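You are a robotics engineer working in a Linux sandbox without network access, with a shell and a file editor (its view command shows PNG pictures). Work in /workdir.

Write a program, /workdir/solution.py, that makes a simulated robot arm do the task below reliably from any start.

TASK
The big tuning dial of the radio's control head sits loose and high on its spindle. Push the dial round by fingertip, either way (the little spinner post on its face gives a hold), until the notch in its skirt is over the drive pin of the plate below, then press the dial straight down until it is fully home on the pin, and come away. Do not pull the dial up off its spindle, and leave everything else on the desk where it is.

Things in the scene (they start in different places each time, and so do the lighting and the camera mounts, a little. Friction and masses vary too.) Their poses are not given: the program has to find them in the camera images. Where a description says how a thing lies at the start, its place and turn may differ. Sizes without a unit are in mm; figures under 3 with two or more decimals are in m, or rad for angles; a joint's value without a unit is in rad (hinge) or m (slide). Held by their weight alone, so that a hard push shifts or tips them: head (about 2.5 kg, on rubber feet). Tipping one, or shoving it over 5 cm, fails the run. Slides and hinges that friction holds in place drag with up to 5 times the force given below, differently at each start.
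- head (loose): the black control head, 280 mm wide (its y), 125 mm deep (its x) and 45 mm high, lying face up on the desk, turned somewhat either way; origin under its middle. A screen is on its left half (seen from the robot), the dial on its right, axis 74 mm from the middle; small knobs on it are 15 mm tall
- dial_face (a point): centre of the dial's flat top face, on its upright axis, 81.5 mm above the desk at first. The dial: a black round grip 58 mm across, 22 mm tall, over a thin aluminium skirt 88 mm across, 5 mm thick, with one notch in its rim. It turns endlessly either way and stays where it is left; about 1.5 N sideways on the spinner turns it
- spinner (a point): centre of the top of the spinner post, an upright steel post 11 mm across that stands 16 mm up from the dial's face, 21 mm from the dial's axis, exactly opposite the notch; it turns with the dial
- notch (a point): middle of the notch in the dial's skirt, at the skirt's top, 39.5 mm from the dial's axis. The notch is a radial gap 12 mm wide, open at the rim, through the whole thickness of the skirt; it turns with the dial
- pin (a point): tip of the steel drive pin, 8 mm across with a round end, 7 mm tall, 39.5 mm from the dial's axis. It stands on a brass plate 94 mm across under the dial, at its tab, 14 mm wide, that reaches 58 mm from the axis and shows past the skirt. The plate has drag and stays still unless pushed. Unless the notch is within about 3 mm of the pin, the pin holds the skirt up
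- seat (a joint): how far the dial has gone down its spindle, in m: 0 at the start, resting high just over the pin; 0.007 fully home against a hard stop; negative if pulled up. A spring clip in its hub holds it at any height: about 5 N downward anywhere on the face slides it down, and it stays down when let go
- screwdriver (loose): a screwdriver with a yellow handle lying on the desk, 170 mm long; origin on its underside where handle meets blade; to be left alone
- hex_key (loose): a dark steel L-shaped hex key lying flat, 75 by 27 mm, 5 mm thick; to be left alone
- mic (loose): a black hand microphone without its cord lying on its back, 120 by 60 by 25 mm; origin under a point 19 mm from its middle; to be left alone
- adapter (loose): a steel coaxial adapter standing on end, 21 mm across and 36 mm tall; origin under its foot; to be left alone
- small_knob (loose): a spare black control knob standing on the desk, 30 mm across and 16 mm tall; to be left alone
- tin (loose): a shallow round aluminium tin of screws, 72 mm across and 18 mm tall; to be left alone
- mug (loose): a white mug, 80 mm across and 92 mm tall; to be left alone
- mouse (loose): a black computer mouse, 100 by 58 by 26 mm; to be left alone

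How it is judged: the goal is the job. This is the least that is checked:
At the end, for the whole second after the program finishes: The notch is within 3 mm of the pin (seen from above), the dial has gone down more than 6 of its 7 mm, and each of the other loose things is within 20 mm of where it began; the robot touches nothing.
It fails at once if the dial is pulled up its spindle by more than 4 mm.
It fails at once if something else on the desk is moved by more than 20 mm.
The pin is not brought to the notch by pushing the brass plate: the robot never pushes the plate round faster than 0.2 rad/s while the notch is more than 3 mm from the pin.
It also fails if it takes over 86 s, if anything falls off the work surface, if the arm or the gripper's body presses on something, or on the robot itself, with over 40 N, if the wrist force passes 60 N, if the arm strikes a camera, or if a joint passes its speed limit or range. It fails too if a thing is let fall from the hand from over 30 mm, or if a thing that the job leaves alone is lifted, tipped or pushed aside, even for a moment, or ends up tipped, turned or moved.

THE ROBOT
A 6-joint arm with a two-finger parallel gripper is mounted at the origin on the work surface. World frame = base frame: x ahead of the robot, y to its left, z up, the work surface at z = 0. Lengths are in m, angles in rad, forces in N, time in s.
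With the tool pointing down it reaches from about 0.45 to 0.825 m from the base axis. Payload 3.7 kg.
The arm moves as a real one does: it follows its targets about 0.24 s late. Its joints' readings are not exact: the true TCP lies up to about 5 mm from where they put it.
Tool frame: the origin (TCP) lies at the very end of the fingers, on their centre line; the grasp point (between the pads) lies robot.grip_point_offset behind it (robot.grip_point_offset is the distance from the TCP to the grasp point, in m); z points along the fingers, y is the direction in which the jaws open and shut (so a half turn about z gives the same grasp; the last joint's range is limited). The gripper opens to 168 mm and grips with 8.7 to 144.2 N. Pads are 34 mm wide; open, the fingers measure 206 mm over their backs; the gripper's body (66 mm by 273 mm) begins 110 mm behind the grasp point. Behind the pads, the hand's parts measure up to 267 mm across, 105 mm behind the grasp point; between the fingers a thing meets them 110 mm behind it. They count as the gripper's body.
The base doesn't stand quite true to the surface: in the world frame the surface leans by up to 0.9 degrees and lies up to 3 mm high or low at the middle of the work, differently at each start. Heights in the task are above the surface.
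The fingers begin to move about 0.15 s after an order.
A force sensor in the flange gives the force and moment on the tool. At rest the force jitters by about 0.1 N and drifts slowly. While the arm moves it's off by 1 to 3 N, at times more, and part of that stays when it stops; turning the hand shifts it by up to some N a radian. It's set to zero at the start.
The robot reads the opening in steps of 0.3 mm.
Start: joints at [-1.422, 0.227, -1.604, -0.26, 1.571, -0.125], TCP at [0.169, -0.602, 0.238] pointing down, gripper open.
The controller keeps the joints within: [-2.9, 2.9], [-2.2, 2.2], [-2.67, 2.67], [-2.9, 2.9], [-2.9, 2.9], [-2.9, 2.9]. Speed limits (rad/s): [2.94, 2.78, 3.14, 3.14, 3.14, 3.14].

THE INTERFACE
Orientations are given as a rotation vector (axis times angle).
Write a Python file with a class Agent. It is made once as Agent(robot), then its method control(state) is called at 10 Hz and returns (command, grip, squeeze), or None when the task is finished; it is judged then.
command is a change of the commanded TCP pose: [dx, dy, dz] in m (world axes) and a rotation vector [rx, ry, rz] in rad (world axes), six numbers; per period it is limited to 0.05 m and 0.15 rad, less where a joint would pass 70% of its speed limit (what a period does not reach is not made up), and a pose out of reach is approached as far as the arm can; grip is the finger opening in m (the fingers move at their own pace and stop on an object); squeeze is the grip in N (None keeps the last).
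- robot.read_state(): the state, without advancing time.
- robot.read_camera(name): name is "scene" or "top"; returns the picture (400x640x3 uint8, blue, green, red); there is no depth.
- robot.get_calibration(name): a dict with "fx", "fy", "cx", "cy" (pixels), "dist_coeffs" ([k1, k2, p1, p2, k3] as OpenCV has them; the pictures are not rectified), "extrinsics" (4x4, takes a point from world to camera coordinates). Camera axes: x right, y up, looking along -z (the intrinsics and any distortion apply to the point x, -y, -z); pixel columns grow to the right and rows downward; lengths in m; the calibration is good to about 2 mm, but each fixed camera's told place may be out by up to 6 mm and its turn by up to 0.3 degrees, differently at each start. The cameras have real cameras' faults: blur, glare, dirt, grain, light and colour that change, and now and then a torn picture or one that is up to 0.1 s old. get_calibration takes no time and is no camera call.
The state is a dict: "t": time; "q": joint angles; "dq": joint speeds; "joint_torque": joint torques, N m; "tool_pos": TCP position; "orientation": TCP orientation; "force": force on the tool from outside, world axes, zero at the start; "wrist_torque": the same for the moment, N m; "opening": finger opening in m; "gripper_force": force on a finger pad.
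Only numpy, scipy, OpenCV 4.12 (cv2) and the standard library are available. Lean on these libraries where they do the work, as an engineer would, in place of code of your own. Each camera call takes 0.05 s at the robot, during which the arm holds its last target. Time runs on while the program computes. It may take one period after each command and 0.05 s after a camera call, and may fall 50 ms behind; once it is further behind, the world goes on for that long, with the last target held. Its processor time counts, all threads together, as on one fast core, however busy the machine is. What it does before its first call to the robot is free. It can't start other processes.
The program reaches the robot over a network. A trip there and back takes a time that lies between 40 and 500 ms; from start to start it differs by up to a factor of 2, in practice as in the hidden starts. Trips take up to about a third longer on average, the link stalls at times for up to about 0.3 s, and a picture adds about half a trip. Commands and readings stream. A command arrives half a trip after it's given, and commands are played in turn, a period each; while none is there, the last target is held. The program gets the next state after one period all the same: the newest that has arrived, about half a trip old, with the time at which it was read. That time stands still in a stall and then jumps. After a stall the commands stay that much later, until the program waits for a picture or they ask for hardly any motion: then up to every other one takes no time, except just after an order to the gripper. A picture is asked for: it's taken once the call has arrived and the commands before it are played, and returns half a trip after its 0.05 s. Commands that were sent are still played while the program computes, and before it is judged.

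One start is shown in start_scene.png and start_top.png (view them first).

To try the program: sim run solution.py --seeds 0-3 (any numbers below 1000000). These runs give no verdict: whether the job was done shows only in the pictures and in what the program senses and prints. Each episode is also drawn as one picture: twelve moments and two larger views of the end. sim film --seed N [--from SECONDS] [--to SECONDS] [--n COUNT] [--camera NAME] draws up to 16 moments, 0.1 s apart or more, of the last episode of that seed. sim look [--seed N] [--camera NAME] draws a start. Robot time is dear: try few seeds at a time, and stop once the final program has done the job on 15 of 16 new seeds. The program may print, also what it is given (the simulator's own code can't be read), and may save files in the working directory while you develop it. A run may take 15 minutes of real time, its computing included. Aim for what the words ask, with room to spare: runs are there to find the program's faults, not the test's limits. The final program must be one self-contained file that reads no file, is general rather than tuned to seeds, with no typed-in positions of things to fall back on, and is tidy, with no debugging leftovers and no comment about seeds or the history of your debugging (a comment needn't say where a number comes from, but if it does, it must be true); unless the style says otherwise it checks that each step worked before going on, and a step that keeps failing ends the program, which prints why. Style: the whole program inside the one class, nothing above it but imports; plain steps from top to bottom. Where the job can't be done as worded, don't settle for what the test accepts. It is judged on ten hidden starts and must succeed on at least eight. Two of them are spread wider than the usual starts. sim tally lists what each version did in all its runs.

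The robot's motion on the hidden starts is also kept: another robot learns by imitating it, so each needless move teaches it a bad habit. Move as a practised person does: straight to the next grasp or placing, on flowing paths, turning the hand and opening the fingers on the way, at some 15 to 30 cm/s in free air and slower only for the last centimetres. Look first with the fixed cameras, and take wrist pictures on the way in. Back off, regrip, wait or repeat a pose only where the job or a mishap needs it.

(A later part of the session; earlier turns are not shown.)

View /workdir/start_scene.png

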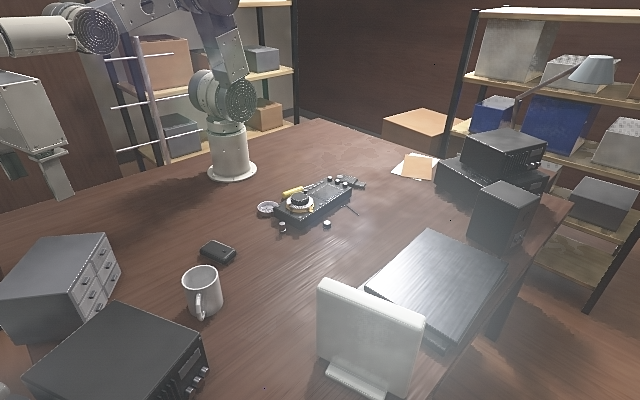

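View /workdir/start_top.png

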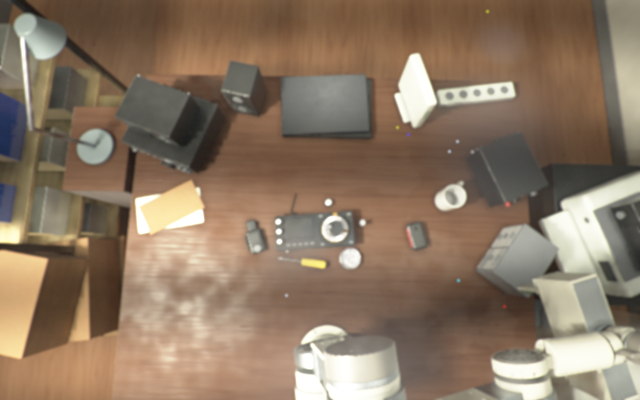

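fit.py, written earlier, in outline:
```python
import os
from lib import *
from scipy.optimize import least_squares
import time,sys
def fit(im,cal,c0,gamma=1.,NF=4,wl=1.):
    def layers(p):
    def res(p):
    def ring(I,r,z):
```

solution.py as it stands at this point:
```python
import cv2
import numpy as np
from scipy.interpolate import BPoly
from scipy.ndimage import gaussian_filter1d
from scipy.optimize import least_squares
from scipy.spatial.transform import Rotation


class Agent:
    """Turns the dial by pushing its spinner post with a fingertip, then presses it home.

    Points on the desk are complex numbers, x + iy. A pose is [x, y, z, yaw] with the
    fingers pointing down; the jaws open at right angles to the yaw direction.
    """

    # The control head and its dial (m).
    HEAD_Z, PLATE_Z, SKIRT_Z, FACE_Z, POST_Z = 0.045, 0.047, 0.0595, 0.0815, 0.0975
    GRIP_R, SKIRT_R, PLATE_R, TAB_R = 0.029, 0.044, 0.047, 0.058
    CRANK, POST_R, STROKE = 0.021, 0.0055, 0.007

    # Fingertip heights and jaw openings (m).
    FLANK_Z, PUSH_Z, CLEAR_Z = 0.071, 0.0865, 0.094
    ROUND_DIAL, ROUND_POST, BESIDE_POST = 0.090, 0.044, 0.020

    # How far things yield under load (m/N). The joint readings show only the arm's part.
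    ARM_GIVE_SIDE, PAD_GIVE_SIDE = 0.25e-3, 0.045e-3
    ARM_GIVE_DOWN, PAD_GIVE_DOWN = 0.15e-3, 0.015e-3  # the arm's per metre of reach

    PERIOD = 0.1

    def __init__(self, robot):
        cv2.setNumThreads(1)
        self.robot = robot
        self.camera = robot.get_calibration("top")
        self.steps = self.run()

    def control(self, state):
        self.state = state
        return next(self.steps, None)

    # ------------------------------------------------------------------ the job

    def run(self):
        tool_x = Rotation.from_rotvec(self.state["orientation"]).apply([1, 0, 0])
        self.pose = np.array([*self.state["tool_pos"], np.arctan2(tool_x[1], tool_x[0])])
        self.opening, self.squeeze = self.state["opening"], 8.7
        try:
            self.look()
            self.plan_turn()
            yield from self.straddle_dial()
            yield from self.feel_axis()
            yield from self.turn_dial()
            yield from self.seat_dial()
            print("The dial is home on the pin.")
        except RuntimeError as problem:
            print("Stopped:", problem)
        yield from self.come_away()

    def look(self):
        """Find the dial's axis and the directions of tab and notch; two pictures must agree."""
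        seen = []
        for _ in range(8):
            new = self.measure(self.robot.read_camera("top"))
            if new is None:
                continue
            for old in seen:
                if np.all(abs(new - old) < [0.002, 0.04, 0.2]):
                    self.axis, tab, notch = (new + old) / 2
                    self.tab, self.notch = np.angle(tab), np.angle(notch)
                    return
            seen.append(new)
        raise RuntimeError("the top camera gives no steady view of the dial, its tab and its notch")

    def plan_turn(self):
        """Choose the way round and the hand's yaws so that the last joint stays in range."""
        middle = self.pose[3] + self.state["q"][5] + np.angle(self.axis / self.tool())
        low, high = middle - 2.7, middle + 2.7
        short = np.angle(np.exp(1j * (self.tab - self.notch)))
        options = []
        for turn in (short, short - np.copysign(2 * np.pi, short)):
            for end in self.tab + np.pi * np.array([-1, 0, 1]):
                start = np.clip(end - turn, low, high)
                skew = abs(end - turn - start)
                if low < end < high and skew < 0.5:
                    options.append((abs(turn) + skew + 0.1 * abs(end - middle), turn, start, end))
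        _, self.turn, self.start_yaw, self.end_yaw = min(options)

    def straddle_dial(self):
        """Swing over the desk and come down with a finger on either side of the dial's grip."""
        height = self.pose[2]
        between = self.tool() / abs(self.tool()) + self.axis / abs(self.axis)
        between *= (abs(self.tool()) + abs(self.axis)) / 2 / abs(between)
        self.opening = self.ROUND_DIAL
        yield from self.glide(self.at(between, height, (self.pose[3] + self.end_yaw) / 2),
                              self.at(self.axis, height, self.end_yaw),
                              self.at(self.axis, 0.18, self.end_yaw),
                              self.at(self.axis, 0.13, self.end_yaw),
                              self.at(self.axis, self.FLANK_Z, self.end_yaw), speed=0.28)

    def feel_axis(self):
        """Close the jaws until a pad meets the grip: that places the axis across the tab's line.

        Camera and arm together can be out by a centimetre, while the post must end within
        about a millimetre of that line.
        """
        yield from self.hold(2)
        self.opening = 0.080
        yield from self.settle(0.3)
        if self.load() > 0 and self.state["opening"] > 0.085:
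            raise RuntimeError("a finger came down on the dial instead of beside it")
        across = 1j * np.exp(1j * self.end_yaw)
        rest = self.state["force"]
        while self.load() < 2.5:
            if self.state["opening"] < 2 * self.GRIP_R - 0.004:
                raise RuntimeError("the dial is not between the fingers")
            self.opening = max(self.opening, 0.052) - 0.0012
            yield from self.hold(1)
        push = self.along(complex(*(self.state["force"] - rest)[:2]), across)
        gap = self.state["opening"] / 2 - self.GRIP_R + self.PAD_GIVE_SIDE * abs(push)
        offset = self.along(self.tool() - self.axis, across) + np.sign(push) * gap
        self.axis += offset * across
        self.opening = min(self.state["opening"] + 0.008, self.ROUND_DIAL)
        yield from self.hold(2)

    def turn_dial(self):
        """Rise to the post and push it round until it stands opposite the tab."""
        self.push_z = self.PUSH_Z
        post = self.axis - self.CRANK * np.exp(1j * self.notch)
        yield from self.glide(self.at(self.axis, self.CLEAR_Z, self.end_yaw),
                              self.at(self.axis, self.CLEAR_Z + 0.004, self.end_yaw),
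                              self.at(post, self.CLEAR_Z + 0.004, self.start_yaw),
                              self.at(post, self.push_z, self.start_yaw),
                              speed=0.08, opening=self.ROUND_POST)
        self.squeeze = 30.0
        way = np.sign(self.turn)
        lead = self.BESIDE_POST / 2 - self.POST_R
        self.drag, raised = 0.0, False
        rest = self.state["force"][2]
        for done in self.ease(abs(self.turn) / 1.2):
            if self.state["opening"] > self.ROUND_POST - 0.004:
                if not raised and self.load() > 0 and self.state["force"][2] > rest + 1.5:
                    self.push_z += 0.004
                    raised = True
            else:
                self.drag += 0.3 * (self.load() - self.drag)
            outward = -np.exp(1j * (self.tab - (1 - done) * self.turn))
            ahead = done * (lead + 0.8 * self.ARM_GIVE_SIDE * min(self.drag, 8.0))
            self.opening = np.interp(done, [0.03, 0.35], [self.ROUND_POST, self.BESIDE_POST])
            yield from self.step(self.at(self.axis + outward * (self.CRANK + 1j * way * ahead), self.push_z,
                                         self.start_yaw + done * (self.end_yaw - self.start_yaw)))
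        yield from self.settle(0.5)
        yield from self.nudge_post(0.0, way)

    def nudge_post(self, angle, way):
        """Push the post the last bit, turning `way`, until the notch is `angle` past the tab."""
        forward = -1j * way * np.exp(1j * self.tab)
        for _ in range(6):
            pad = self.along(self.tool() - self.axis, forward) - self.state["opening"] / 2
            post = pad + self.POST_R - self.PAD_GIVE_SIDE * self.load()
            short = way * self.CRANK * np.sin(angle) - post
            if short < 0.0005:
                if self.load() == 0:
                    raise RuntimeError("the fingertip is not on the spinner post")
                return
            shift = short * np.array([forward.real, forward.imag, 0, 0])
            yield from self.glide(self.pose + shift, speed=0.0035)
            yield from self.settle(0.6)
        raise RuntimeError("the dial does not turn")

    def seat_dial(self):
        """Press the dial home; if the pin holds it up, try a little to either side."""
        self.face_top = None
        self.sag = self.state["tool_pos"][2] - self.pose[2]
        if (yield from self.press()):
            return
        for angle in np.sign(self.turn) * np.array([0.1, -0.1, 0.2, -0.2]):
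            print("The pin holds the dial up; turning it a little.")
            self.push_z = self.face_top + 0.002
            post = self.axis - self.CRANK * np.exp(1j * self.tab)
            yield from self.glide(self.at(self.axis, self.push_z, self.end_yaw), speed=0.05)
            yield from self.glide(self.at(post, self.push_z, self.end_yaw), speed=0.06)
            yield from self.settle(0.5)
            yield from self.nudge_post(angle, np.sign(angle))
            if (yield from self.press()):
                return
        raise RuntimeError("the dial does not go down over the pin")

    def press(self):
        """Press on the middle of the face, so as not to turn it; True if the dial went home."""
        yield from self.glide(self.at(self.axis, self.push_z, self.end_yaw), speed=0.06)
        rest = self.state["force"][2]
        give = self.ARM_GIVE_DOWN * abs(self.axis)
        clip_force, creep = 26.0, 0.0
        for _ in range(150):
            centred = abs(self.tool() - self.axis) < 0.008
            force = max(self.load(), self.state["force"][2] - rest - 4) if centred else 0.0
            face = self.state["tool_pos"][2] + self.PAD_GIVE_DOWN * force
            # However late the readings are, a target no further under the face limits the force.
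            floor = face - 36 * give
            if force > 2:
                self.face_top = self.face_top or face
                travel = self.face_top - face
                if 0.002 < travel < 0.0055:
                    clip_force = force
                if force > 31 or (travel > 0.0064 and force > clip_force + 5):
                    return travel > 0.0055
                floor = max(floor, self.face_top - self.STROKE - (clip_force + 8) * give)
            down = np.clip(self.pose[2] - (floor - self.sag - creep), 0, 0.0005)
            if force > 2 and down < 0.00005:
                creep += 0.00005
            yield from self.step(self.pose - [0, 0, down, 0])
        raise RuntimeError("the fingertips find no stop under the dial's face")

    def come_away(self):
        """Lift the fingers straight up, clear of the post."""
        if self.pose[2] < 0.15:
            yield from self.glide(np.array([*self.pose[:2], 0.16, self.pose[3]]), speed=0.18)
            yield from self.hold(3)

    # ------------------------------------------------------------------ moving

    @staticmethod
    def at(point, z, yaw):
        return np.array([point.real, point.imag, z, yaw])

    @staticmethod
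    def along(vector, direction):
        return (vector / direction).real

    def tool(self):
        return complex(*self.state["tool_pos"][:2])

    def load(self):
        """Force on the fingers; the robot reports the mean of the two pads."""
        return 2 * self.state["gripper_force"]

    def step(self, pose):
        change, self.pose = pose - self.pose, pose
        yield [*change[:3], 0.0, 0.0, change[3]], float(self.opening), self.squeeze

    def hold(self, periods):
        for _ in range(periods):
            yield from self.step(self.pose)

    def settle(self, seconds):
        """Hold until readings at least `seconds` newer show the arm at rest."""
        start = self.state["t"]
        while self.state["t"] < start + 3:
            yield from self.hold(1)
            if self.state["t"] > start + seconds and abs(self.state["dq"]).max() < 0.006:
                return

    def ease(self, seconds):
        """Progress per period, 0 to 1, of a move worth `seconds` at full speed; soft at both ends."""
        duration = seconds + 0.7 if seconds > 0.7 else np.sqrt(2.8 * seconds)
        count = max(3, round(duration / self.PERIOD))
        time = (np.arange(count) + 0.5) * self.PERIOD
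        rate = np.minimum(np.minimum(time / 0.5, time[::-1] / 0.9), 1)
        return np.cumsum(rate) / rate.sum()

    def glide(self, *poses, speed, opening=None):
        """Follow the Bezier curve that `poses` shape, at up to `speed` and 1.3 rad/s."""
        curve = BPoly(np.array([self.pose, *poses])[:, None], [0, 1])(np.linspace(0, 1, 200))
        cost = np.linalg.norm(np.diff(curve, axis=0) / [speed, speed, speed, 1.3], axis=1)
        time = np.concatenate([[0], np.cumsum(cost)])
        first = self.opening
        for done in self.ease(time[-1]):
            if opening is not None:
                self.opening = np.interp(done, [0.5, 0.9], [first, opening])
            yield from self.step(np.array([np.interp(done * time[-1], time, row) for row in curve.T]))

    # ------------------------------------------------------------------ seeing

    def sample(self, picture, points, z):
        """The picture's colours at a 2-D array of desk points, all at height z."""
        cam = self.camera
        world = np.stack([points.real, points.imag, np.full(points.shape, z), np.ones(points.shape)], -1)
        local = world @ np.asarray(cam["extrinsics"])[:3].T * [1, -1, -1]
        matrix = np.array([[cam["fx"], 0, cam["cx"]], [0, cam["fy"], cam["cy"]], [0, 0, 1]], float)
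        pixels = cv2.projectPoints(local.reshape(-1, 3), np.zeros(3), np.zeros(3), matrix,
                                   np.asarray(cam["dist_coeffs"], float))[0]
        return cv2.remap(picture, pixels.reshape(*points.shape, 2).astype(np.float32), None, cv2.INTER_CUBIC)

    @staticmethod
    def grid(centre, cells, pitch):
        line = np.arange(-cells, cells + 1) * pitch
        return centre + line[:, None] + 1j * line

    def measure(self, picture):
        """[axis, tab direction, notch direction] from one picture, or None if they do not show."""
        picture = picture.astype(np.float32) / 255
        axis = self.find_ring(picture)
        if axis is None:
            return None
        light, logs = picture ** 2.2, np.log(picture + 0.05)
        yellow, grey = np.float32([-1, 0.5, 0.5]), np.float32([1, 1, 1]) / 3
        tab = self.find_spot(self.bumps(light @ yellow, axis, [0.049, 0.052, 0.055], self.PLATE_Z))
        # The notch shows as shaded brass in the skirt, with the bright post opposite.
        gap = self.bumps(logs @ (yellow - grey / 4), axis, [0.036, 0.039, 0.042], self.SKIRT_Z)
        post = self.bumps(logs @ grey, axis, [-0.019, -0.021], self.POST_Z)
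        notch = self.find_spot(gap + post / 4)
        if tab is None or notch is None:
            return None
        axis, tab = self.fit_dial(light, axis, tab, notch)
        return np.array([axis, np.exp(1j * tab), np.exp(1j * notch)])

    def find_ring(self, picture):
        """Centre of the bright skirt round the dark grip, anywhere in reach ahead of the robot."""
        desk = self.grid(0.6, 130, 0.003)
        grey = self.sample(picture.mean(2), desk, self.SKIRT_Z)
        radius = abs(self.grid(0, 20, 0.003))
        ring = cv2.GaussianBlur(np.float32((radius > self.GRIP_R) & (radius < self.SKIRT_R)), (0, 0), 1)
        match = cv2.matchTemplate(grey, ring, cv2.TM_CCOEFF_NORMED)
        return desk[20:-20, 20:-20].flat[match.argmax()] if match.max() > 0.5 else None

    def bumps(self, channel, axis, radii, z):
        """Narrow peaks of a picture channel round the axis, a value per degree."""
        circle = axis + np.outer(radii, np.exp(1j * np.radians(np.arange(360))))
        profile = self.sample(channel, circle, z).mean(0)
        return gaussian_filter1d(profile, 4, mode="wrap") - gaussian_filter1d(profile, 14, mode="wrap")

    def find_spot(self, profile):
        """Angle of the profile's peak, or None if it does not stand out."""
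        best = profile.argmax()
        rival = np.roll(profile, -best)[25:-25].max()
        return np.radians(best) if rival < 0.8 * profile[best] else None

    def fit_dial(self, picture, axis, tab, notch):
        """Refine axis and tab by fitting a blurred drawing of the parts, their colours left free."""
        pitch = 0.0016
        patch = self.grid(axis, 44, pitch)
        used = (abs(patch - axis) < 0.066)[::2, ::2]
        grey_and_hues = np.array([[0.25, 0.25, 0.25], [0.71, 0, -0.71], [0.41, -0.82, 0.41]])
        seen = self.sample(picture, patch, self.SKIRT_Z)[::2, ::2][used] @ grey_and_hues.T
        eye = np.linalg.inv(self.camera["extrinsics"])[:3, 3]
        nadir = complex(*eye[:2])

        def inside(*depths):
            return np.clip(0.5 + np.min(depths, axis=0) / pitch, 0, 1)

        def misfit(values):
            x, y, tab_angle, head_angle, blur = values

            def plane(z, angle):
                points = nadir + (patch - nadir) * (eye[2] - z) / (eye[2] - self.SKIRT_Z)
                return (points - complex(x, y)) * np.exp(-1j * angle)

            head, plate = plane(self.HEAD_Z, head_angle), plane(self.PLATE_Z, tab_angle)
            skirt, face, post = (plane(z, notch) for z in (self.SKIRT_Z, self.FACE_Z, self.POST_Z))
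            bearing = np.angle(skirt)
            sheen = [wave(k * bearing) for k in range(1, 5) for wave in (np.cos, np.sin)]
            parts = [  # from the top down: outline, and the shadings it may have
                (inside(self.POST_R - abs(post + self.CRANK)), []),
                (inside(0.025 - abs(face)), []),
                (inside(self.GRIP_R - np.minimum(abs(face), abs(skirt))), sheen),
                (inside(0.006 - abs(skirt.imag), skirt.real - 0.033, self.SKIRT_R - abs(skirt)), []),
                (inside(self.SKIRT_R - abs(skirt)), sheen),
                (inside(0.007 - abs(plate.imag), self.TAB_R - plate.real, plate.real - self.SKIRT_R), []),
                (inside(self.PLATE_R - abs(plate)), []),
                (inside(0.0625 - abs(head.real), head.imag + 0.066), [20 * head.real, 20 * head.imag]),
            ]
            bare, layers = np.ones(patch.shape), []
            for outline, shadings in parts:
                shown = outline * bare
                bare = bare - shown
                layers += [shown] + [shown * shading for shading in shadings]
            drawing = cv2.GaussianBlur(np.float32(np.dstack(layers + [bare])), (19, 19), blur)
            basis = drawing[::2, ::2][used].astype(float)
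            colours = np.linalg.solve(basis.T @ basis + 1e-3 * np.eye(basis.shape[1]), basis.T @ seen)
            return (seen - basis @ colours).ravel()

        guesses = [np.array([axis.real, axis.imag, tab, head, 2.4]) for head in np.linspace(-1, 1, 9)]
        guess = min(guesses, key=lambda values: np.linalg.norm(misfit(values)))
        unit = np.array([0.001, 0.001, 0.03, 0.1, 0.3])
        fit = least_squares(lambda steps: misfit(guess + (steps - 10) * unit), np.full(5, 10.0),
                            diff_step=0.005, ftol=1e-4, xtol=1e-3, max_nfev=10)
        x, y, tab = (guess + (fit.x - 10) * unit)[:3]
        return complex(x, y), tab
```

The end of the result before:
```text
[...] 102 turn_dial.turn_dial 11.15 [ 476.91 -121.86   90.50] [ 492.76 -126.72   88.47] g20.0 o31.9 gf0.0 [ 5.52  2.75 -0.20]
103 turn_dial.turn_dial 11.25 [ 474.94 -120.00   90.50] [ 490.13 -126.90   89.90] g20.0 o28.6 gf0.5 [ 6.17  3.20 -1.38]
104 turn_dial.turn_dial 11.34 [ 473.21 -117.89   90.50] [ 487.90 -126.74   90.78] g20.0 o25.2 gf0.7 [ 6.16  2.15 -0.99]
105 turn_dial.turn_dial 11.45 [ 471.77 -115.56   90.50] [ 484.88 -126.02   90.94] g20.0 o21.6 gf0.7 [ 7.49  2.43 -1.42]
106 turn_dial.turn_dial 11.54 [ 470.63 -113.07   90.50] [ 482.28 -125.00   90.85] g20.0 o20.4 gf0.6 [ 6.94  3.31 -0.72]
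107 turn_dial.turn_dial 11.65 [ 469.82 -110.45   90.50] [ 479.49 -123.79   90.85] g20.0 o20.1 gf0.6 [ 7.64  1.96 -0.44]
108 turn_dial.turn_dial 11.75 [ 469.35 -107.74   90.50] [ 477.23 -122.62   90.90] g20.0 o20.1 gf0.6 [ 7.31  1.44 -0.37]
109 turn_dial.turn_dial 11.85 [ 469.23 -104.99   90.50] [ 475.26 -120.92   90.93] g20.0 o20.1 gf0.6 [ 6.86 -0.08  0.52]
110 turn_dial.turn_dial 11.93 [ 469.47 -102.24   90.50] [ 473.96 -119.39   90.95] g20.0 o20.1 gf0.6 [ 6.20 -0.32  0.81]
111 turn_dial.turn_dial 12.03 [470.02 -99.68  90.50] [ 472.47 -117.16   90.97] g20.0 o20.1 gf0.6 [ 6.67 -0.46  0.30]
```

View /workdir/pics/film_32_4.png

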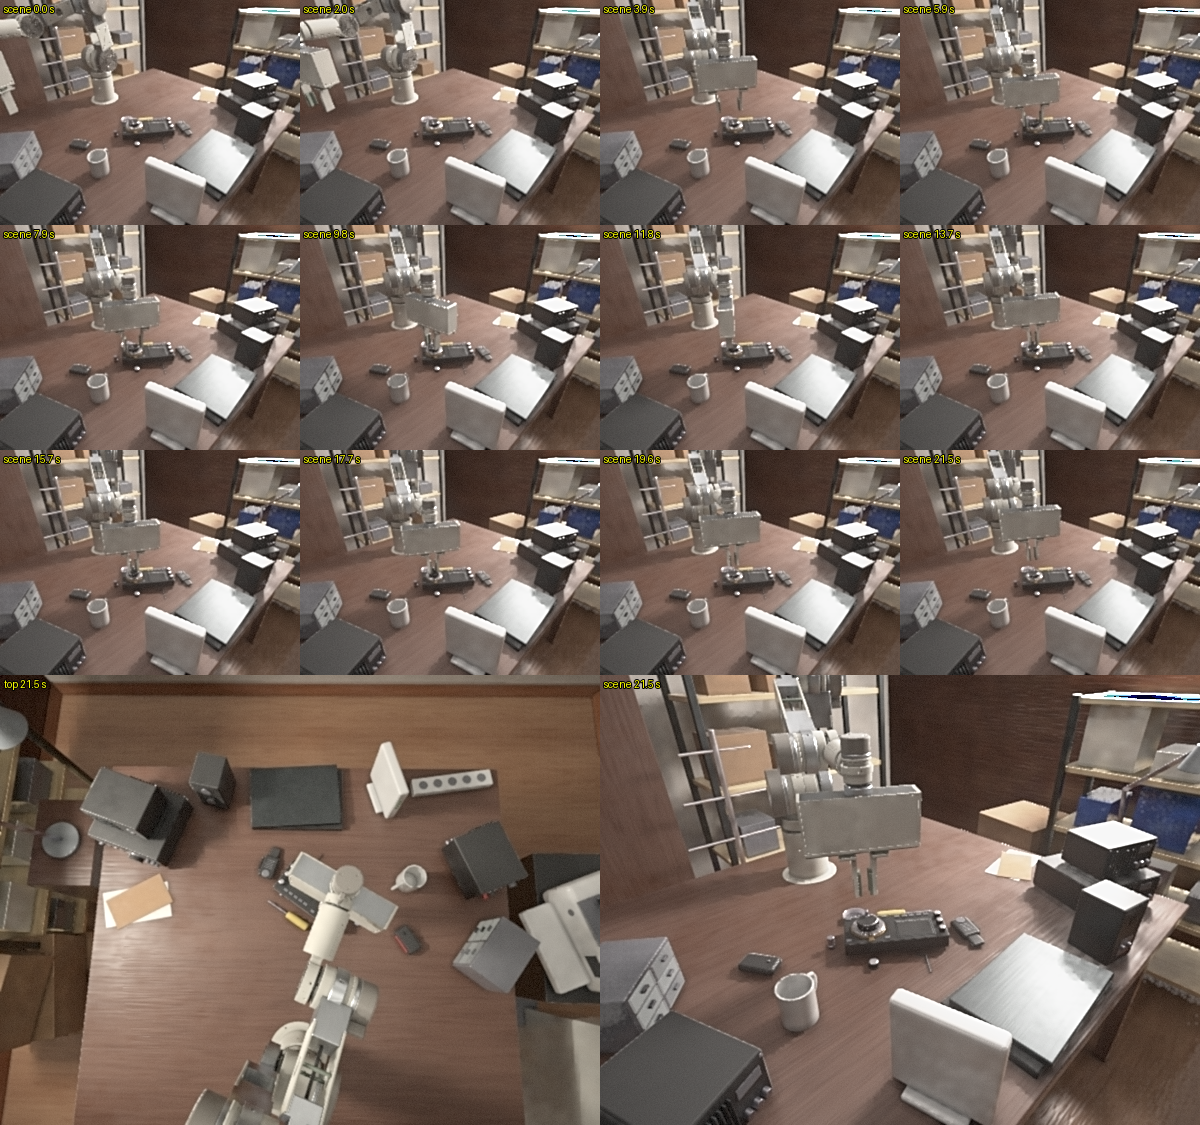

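```bash
cd /workdir; python3 - <<'E'
s=open('solution.py').read()
def rep(a,b):
    global s
    assert s.count(a)==1,a
    s=s.replace(a,b)
rep('0.071, 0.0865, 0.094','0.073, 0.089, 0.096')
rep('0.090, 0.044, 0.020','0.096, 0.044, 0.020')
rep('(clip_force + 8) * give','(clip_force + 16) * give')
a=s.index('        yield from self.hold(2)\n        self.opening = 0.080');b=s.index('    def seat_dial')
s=s[:a]+'''        yield from self.hold(1)
        free = self.state
        while self.load() < 3:
            if self.state["opening"] < 2 * self.GRIP_R - 0.004:
                raise RuntimeError("the dial is not between the fingers")
            if self.load() == 0:
                free = self.state
            self.opening = max(self.opening - (0.003 if self.opening > 0.079 else 0.0012), 0.05)
            yield from self.hold(1)
        across = 1j * np.exp(1j * self.tab)
        force = self.state["force"] - free["force"]
        push = self.along(complex(*force[:2]), across)
        if force[2] > abs(push) + 5:
            raise RuntimeError("a finger came down on the dial instead of beside it")
        gap = self.state["opening"] / 2 - self.GRIP_R + self.PAD_GIVE_SIDE * abs(push)
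        self.axis += (self.along(self.tool() - self.axis, across) + np.sign(push) * gap) * across
        # The arm rests a little off its target: from here on, count poses from where it rested.
        self.pose[:2] = free["tool_pos"][:2]
        self.opening = self.state["opening"] + 0.008
        yield from self.hold(2)

    def turn_dial(self):
        """Rise to the post and push it round until it stands opposite the tab."""
        post = self.axis - self.CRANK * np.exp(1j * self.notch)
        for self.push_z in (self.PUSH_Z, self.PUSH_Z - 0.007):
            yield from self.glide(self.at(self.axis, self.CLEAR_Z, self.end_yaw),
                                  self.at(self.axis, self.CLEAR_Z + 0.004, self.end_yaw),
                                  self.at(post, self.CLEAR_Z + 0.004, self.start_yaw),
                                  self.at(post, self.push_z, self.start_yaw),
                                  speed=0.08, opening=self.ROUND_POST)
            if (yield from self.sweep()):
                yield from self.nudge_post(0.0, np.sign(self.turn))
                return
            print("The fingertip passed over the post.")
        raise RuntimeError("the fingertip does not meet the spinner post")

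    def sweep(self):
        """Carry the trailing fingertip round the post's circle; True if it felt the post.

        The jaws narrow but never pinch the post.
        """
        self.squeeze = 30.0
        way = np.sign(self.turn)
        rest = self.state["force"][2]
        drag, raised = 0.0, False
        for done in self.ease(abs(self.turn) / 1.2):
            if self.state["opening"] < self.ROUND_POST - 0.008:
                drag += 0.3 * (self.load() - drag)
            elif not raised and self.load() > 0 and self.state["force"][2] > rest + 2:
                self.push_z += 0.004  # the fingertips are rubbing on the face
                raised = True
            ahead = self.BESIDE_POST / 2 - self.POST_R + 0.8 * self.ARM_GIVE_SIDE * min(drag, 8.0)
            outward = -np.exp(1j * (self.tab - (1 - done) * self.turn))
            centre = self.axis + outward * (self.CRANK + 1j * way * done * ahead)
            yaw = self.start_yaw + done * (self.end_yaw - self.start_yaw)
            self.opening = np.interp(done, [0.03, 0.35], [self.ROUND_POST, self.BESIDE_POST])
            yield from self.step(self.at(centre, self.push_z, yaw))
        yield from self.settle(0.5)
        return max(drag, self.load()) > 0.3

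    def nudge_post(self, angle, way):
        """Push the post the last bit, turning `way`, until the notch is `angle` past the tab."""
        forward = -1j * way * np.exp(1j * self.tab)
        for _ in range(5):
            pad = self.along(self.tool() - self.axis, forward) - self.state["opening"] / 2
            post = pad + self.POST_R - self.PAD_GIVE_SIDE * self.load()
            short = way * self.CRANK * np.sin(angle) - post
            if short < 0.0005:
                return
            if self.load() > 20:
                break
            yield from self.glide(self.pose + self.at(short * forward, 0, 0), speed=0.0035)
            yield from self.settle(0.6)
        raise RuntimeError("the dial does not turn")

'''+s[b:]
open('solution.py','w').write(s)
E
b(){ cat solution.py tail.py | sed "s/BIAS = 0.0/BIAS = $1/" > dev.py; echo "== bias $1"; sim run dev.py --seeds $2 | grep -v -e drawn -e printed; }; b 0.055 34; b -0.055 34;  b 0.13 34; b -0.12 60
```

```text
== bias 0.055
seed 34: ran (23.91 s, 0.26 s of it while the program computed)
  peaks (forces smoothed over 0.04 s; joint_speed as a share of its limit): {'wrist_N': 33.46, 'joint_speed': 0.43}
    axis (0.4211+0.1161j) tab,notch,turn,y0,y1 [ 19.7 -94.  113.7 -94.   19.7]
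    felt offset 0.9
    post at 0.10 mm, load 1.4
    press True top 83.1 travel 7.1 F 2 7 7 7 7 7 7 7 7 7 7 7 7 7 7
    The dial is home on the pin.
     feel_@5.2 turn_@8.3 seat_@14.1 come_@20.7 @22.2 data/r_4210.pkl
1 run
== bias -0.055
seed 34: ran (23.41 s, 0.25 s of it while the program computed)
  peaks (forces smoothed over 0.04 s; joint_speed as a share of its limit): {'wrist_N': 44.09, 'joint_speed': 0.41}
    axis (0.4211+0.1161j) tab,notch,turn,y0,y1 [ 13.4 -94.  107.4 -94.   13.4]
    felt offset 1.5
    post at 0.15 mm, load 1.0
    press True top 82.7 travel 6.8 F 7 7 7 8 9 10 9 8 8 7 7 7 7
    The dial is home on the pin.
     feel_@5.1 turn_@8.1 seat_@13.8 come_@20.2 @21.7 data/r_4210.pkl
1 run
== bias 0.13
seed 34: ran (24.23 s, 0.22 s of it while the program computed)
  peaks (forces smoothed over 0.04 s; joint_speed as a share of its limit): {'wrist_N': 23.78, 'joint_speed': 0.42}
    axis (0.4211+0.1161j) tab,notch,turn,y0,y1 [ 24. -94. 118. -94.  24.]
    felt offset 0.4
    post at 0.08 mm, load 1.6
    press True top 83.0 travel 7.1 F 3 7 7 7 7 7 8 8 8 7 8 7 7 7 7 7
    The dial is home on the pin.
     feel_@5.2 turn_@8.3 seat_@14.2 come_@21.1 @22.6 data/r_4210.pkl
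1 run
== bias -0.12
seed 60: ran (32.4 s, 0.23 s of it while the program computed)
  peaks (forces smoothed over 0.04 s; joint_speed as a share of its limit): {'wrist_N': 42.64, 'joint_speed': 0.42}
    axis (0.6782-0.1341j) tab,notch,turn,y0,y1 [  47.2 -127.   174.2 -127.    47.2]
    felt offset 1.5
    post at 0.43 mm, load 1.2
    press False top 86.4 travel 2.3 F 5 11 15 19 23 25 27 30
    The pin holds the dial up; turning it a little.
    post at 2.07 mm, load 0.0
    press True top 86.4 travel 6.9 F 3 11 12 11 11 11 11
    The dial is home on the pin.
     feel_@5.2 turn_@8.1 seat_@15.6 come_@29.3 @30.7 data/r_6781.pkl
1 run
```

```bash
cd /workdir; cat > tail2.py <<'E'


Dev = Agent
class Agent(Dev):
    def pics(s,n):
        p=s.pose.copy()
        yield from s.glide(s.at(s.axis,.2,p[3]),s.at(s.axis,.25,p[3]),s.at(s.axis*np.exp(.6j),.25,p[3]),speed=.3)
        yield from s.settle(.5)
        pickle.dump(dict(top=[s.robot.read_camera('top') for _ in range(3)],scene=[s.robot.read_camera('scene') for _ in range(2)],cal=s.camera,cs=s.robot.get_calibration('scene'),a0=s.a0,tab=s.tab,turn=s.turn),open('/workdir/data/p_%d_%s.pkl'%(s.a0.real*1e3,n),'wb'))
    def seat_dial(s):
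        w=np.sign(s.turn);f=-1j*w*np.exp(1j*s.tab)
        print('post at %.2f mm'%(1e3*(s.along(s.tool()-s.axis,f)-s.state['opening']/2+s.POST_R-s.PAD_GIVE_SIDE*s.load())))
        yield from s.glide(s.at(s.axis,s.push_z,s.end_yaw),speed=.06)
        yield from s.pics('a')
E
cat solution.py tail.py tail2.py > dev.py; for s in 34 60 18 59; do sim run dev.py --seeds $s | grep -e axis -e post -e felt -e Err; done
cat > pa.py <<'E'
import glob,pickle
from fit import *
from solution import Agent
class R:
    def get_calibration(s,n): return s.c
T=[];S=[];r=R()
for f in sorted(glob.glob('data/p_*')):
    d=pickle.load(open(f,'rb'));im=np.mean(d['top'],0).astype(np.float32);c=d['a0'];r.c=d['cal'];a=Agent(r)
    logs=np.log(im/255+.05);g=np.float32([1,1,1])/3;y=np.float32([-1,.5,.5])
    k=int(np.degrees(d['tab']));w=np.arange(k-20,k+21)
    def pk(v):
        v=v[w%360];i=v.argmax();i=min(max(i,1),39);return w[i]+.5*(v[i-1]-v[i+1])/(v[i-1]-2*v[i]+v[i+1])-np.degrees(d['tab'])
    print(f,'turn',np.sign(d['turn']),'tab %.1f gapY %.1f gapDark %.1f post %.1f'%(pk(a.bumps((im/255)**2.2@y,c,[.049,.052,.055],.047)),pk(a.bumps(logs@y,c,[.034,.037,.04],.0595)),pk(a.bumps(-logs@g,c,[.034,.037,.04],.0595)),pk(a.bumps(logs@g,c,[-.019,-.021],.0975))))
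    o=ortho(im,d['cal'],(c.real,c.imag),.0595,.07,.0003);e=np.exp(1j*d['tab'])*230
    cv2.line(o,(int(233+e.imag),int(233+e.real)),(int(233-e.imag),int(233-e.real)),(0,0,255),1);T.append(o)
    u,v=proj(d['cs'],[c.real,c.imag,.065]).round().astype(int)
    S.append(cv2.resize(np.mean(d['scene'],0)[v-22:v+22,u-22:u+22],o.shape[:2],interpolation=cv2.INTER_CUBIC))
cv2.imwrite('v.png',np.clip(np.vstack([np.hstack(T),np.hstack(S)]),0,255).astype(np.uint8))
E
python3 pa.py
```

View /workdir/v.png

```text
    axis (0.4211+0.1161j) tab,notch,turn,y0,y1 [ 16.6 -94.  110.6 -94.   16.6]
    felt offset 1.2
    post at 0.11 mm
    axis (0.6782-0.1341j) tab,notch,turn,y0,y1 [  54.1 -127.   181.1 -127.    54.1]
    felt offset 1.7
    post at 0.42 mm
    axis (0.5491+0.0603j) tab,notch,turn,y0,y1 [   2.2  174.  -171.8  153.8    2.2]
    felt offset -3.4
    post at 0.51 mm
    axis (0.4397-0.0907j) tab,notch,turn,y0,y1 [ -47.7   79.  -126.7   79.   -47.7]
    felt offset 3.6
    post at 0.16 mm
data/p_421_a.pkl turn 1.0 tab -0.1 gapY -4.7 gapDark -6.3 post -0.6
data/p_439_a.pkl turn -1.0 tab -1.0 gapY -5.2 gapDark -4.5 post 3.9
data/p_549_a.pkl turn -1.0 tab -1.1 gapY 1.1 gapDark 0.4 post -10.4
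data/p_678_a.pkl turn 1.0 tab -1.2 gapY -8.8 gapDark -12.8 post -3.0
```

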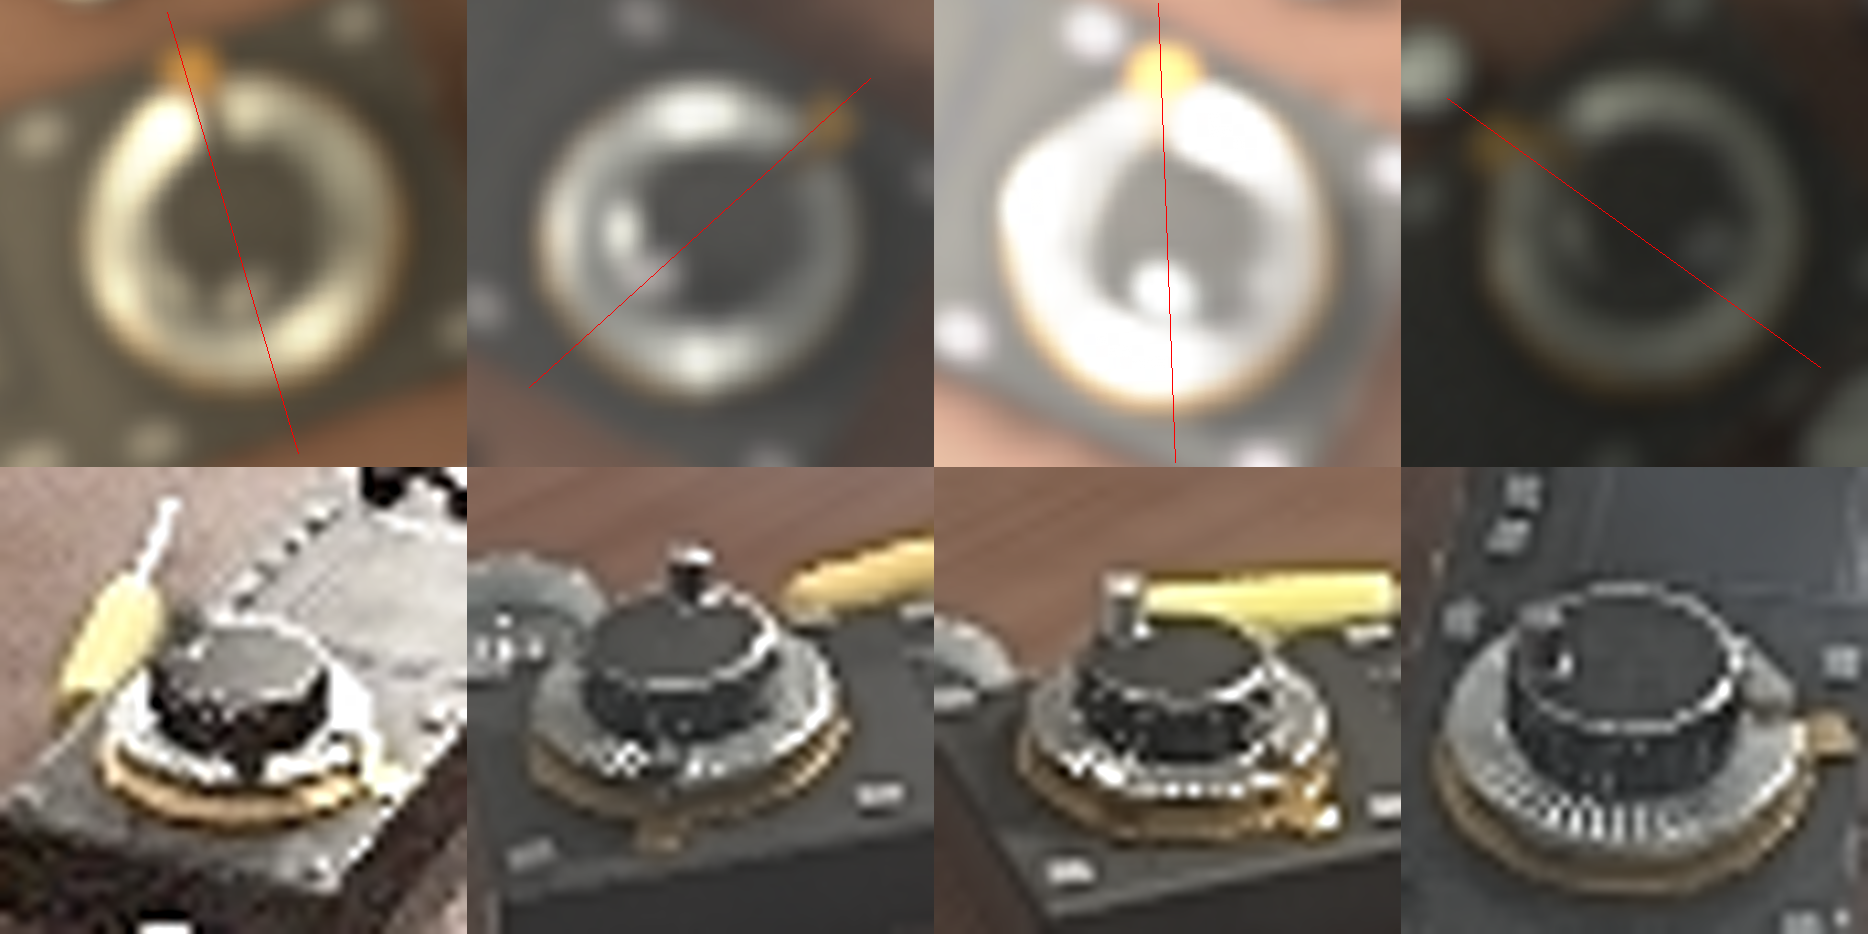

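```bash
cd /workdir; python3 - <<'E'
s=open('solution.py').read()
def rep(a,b):
    global s
    assert s.count(a)==1,a
    s=s.replace(a,b)
rep('(clip_force + 16) * give','(clip_force + 12) * give')
rep('''        clip_force, creep = 26.0, 0.0
''','''        clip_force, creep, free_z = 26.0, 0.0, self.push_z
''')
rep('''            if force > 2:
                self.face_top = self.face_top or face
''','''            if force <= 2:
                free_z = face
            else:
                self.face_top = self.face_top or (face + free_z) / 2
''')
open('solution.py','w').write(s)
E
cat > tail3.py <<'E'


Dev = Agent
class Agent(Dev):
    def seat_dial(s):
        yield from Dev.seat_dial(s)
        z=s.face_top-.004;u=np.exp(1j*s.tab);post=s.axis-s.CRANK*u
        yield from s.glide(s.at(s.axis,z,s.end_yaw),speed=.05)
        yield from s.glide(s.at(post,z,s.end_yaw),speed=.06)
        for w in(1,-1):
            f=-1j*w*u;out=[]
            yield from s.glide(s.at(post+.003*f,z,s.end_yaw),speed=.02)
            yield from s.settle(.5)
            for i in range(45):
                yield from s.step(s.pose+s.at(.00015*f,0,0))
                p=s.along(s.tool()-s.axis,f)-s.state['opening']/2+s.POST_R
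                if s.load()>0: out.append('%.1f:%.1f'%(w*np.degrees(p/s.CRANK),s.load()))
                if s.load()>4.5: break
            print(w,*out)
E
cat solution.py tail.py tail3.py > dev.py; for s in 34 60 59; do sim run dev.py --seeds $s | grep -v -e drawn -e printed; done
```

```text
seed 34: ran (34.03 s, 0.21 s of it while the program computed)
  peaks (forces smoothed over 0.04 s; joint_speed as a share of its limit): {'wrist_N': 24.63, 'joint_speed': 0.42}
    axis (0.4211+0.1161j) tab,notch,turn,y0,y1 [ 16.6 -94.  110.6 -94.   16.6]
    felt offset 1.2
    post at 0.11 mm, load 1.1
    press True top 83.0 travel 7.1 F 7 7 7 7 7 7 7 7 7 7 7 7 7 7 9
    1 0.9:0.0 1.1:0.5 1.2:0.7 1.3:1.2 1.8:1.3 2.3:1.4 2.7:1.5 3.1:1.5 3.5:1.6 4.0:1.6 4.4:1.5 4.8:1.5 5.1:1.4 5.9:1.4 6.3:1.6 6.5:2.3 7.0:3.3 7.1:3.8 7.5:4.9
    -1 4.9:1.5 4.8:1.4 4.6:1.4 4.6:1.3 4.5:1.3 4.2:1.3 3.9:1.3 3.5:1.4 3.1:1.4 2.7:1.4 2.3:1.5 1.8:1.5 1.4:1.5 1.1:1.6 0.5:1.6 0.2:1.6 -0.3:1.6 -0.8:2.2 -1.1:2.8 -1.4:3.7 -1.6:4.2 -1.8:4.8
    The dial is home on the pin.
     feel_@5.1 turn_@8.1 seat_@13.8 come_@31.0 @32.4 data/r_4210.pkl
1 run
seed 60: ran (34.0 s, 0.21 s of it while the program computed)
  peaks (forces smoothed over 0.04 s; joint_speed as a share of its limit): {'wrist_N': 35.93, 'joint_speed': 0.42}
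    axis (0.6782-0.1341j) tab,notch,turn,y0,y1 [  54.1 -127.   181.1 -127.    54.1]
    felt offset 1.7
    post at 0.42 mm, load 1.2
    press True top 86.4 travel 6.8 F 3 11 11 11 11 11 12 12 11 11 11 14
    1 1.6:0.2 2.0:1.2 2.3:1.3 2.8:1.4 3.3:1.4 3.7:1.5 4.0:1.5 4.4:1.5 4.9:1.5 5.3:1.5 5.8:1.5 6.1:1.5 6.6:1.5 7.0:1.5 7.4:1.5 7.7:1.5 8.0:2.0 8.4:3.1 8.8:3.9 9.1:4.8
    -1 4.8:1.7 4.6:1.6 4.5:1.7 4.4:1.7 4.4:1.7 4.3:1.6 4.1:1.6 3.6:1.6 3.2:1.6 2.9:1.6 2.4:2.1 2.2:2.7 1.9:3.5 1.5:4.3 1.2:5.2
    The dial is home on the pin.
     feel_@5.2 turn_@8.1 seat_@15.8 come_@30.9 @32.3 data/r_6781.pkl
1 run
seed 59: ran (30.38 s, 0.19 s of it while the program computed)
  peaks (forces smoothed over 0.04 s; joint_speed as a share of its limit): {'wrist_N': 24.52, 'joint_speed': 0.42}
    axis (0.4397-0.0907j) tab,notch,turn,y0,y1 [ -47.7   79.  -126.7   79.   -47.7]
    felt offset 3.6
    post at 0.16 mm, load 1.4
    press True top 87.2 travel 7.3 F 2 10 10 10 10 10 10 10 10 10 10 10 10 14
    1 -1.0:0.6 -0.8:1.1 -0.4:1.1 0.1:1.2 0.4:1.3 0.9:1.4 1.2:1.4 1.7:1.5 2.0:1.6 2.5:1.5 2.9:1.5 3.4:1.5 3.8:1.5 4.2:1.5 4.6:1.5 5.0:1.8 5.3:2.6 5.7:3.4 5.9:4.0 6.3:5.1
    -1 4.5:0.8 4.5:1.0 4.4:1.0 4.4:1.2 4.1:1.4 3.8:1.5 3.4:1.6 3.0:1.6 2.5:1.6 2.1:1.6 1.6:1.6 1.2:1.7 0.8:1.6 0.4:1.6 -0.0:1.6 -0.4:1.6 -0.8:1.6 -1.3:1.6 -1.7:1.6 -2.0:2.3 -2.4:3.3 -2.7:4.2 -3.0:5.0
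    The dial is home on the pin.
     feel_@4.0 turn_@6.4 seat_@12.4 come_@27.4 @28.8 data/r_4396.pkl
1 run
```

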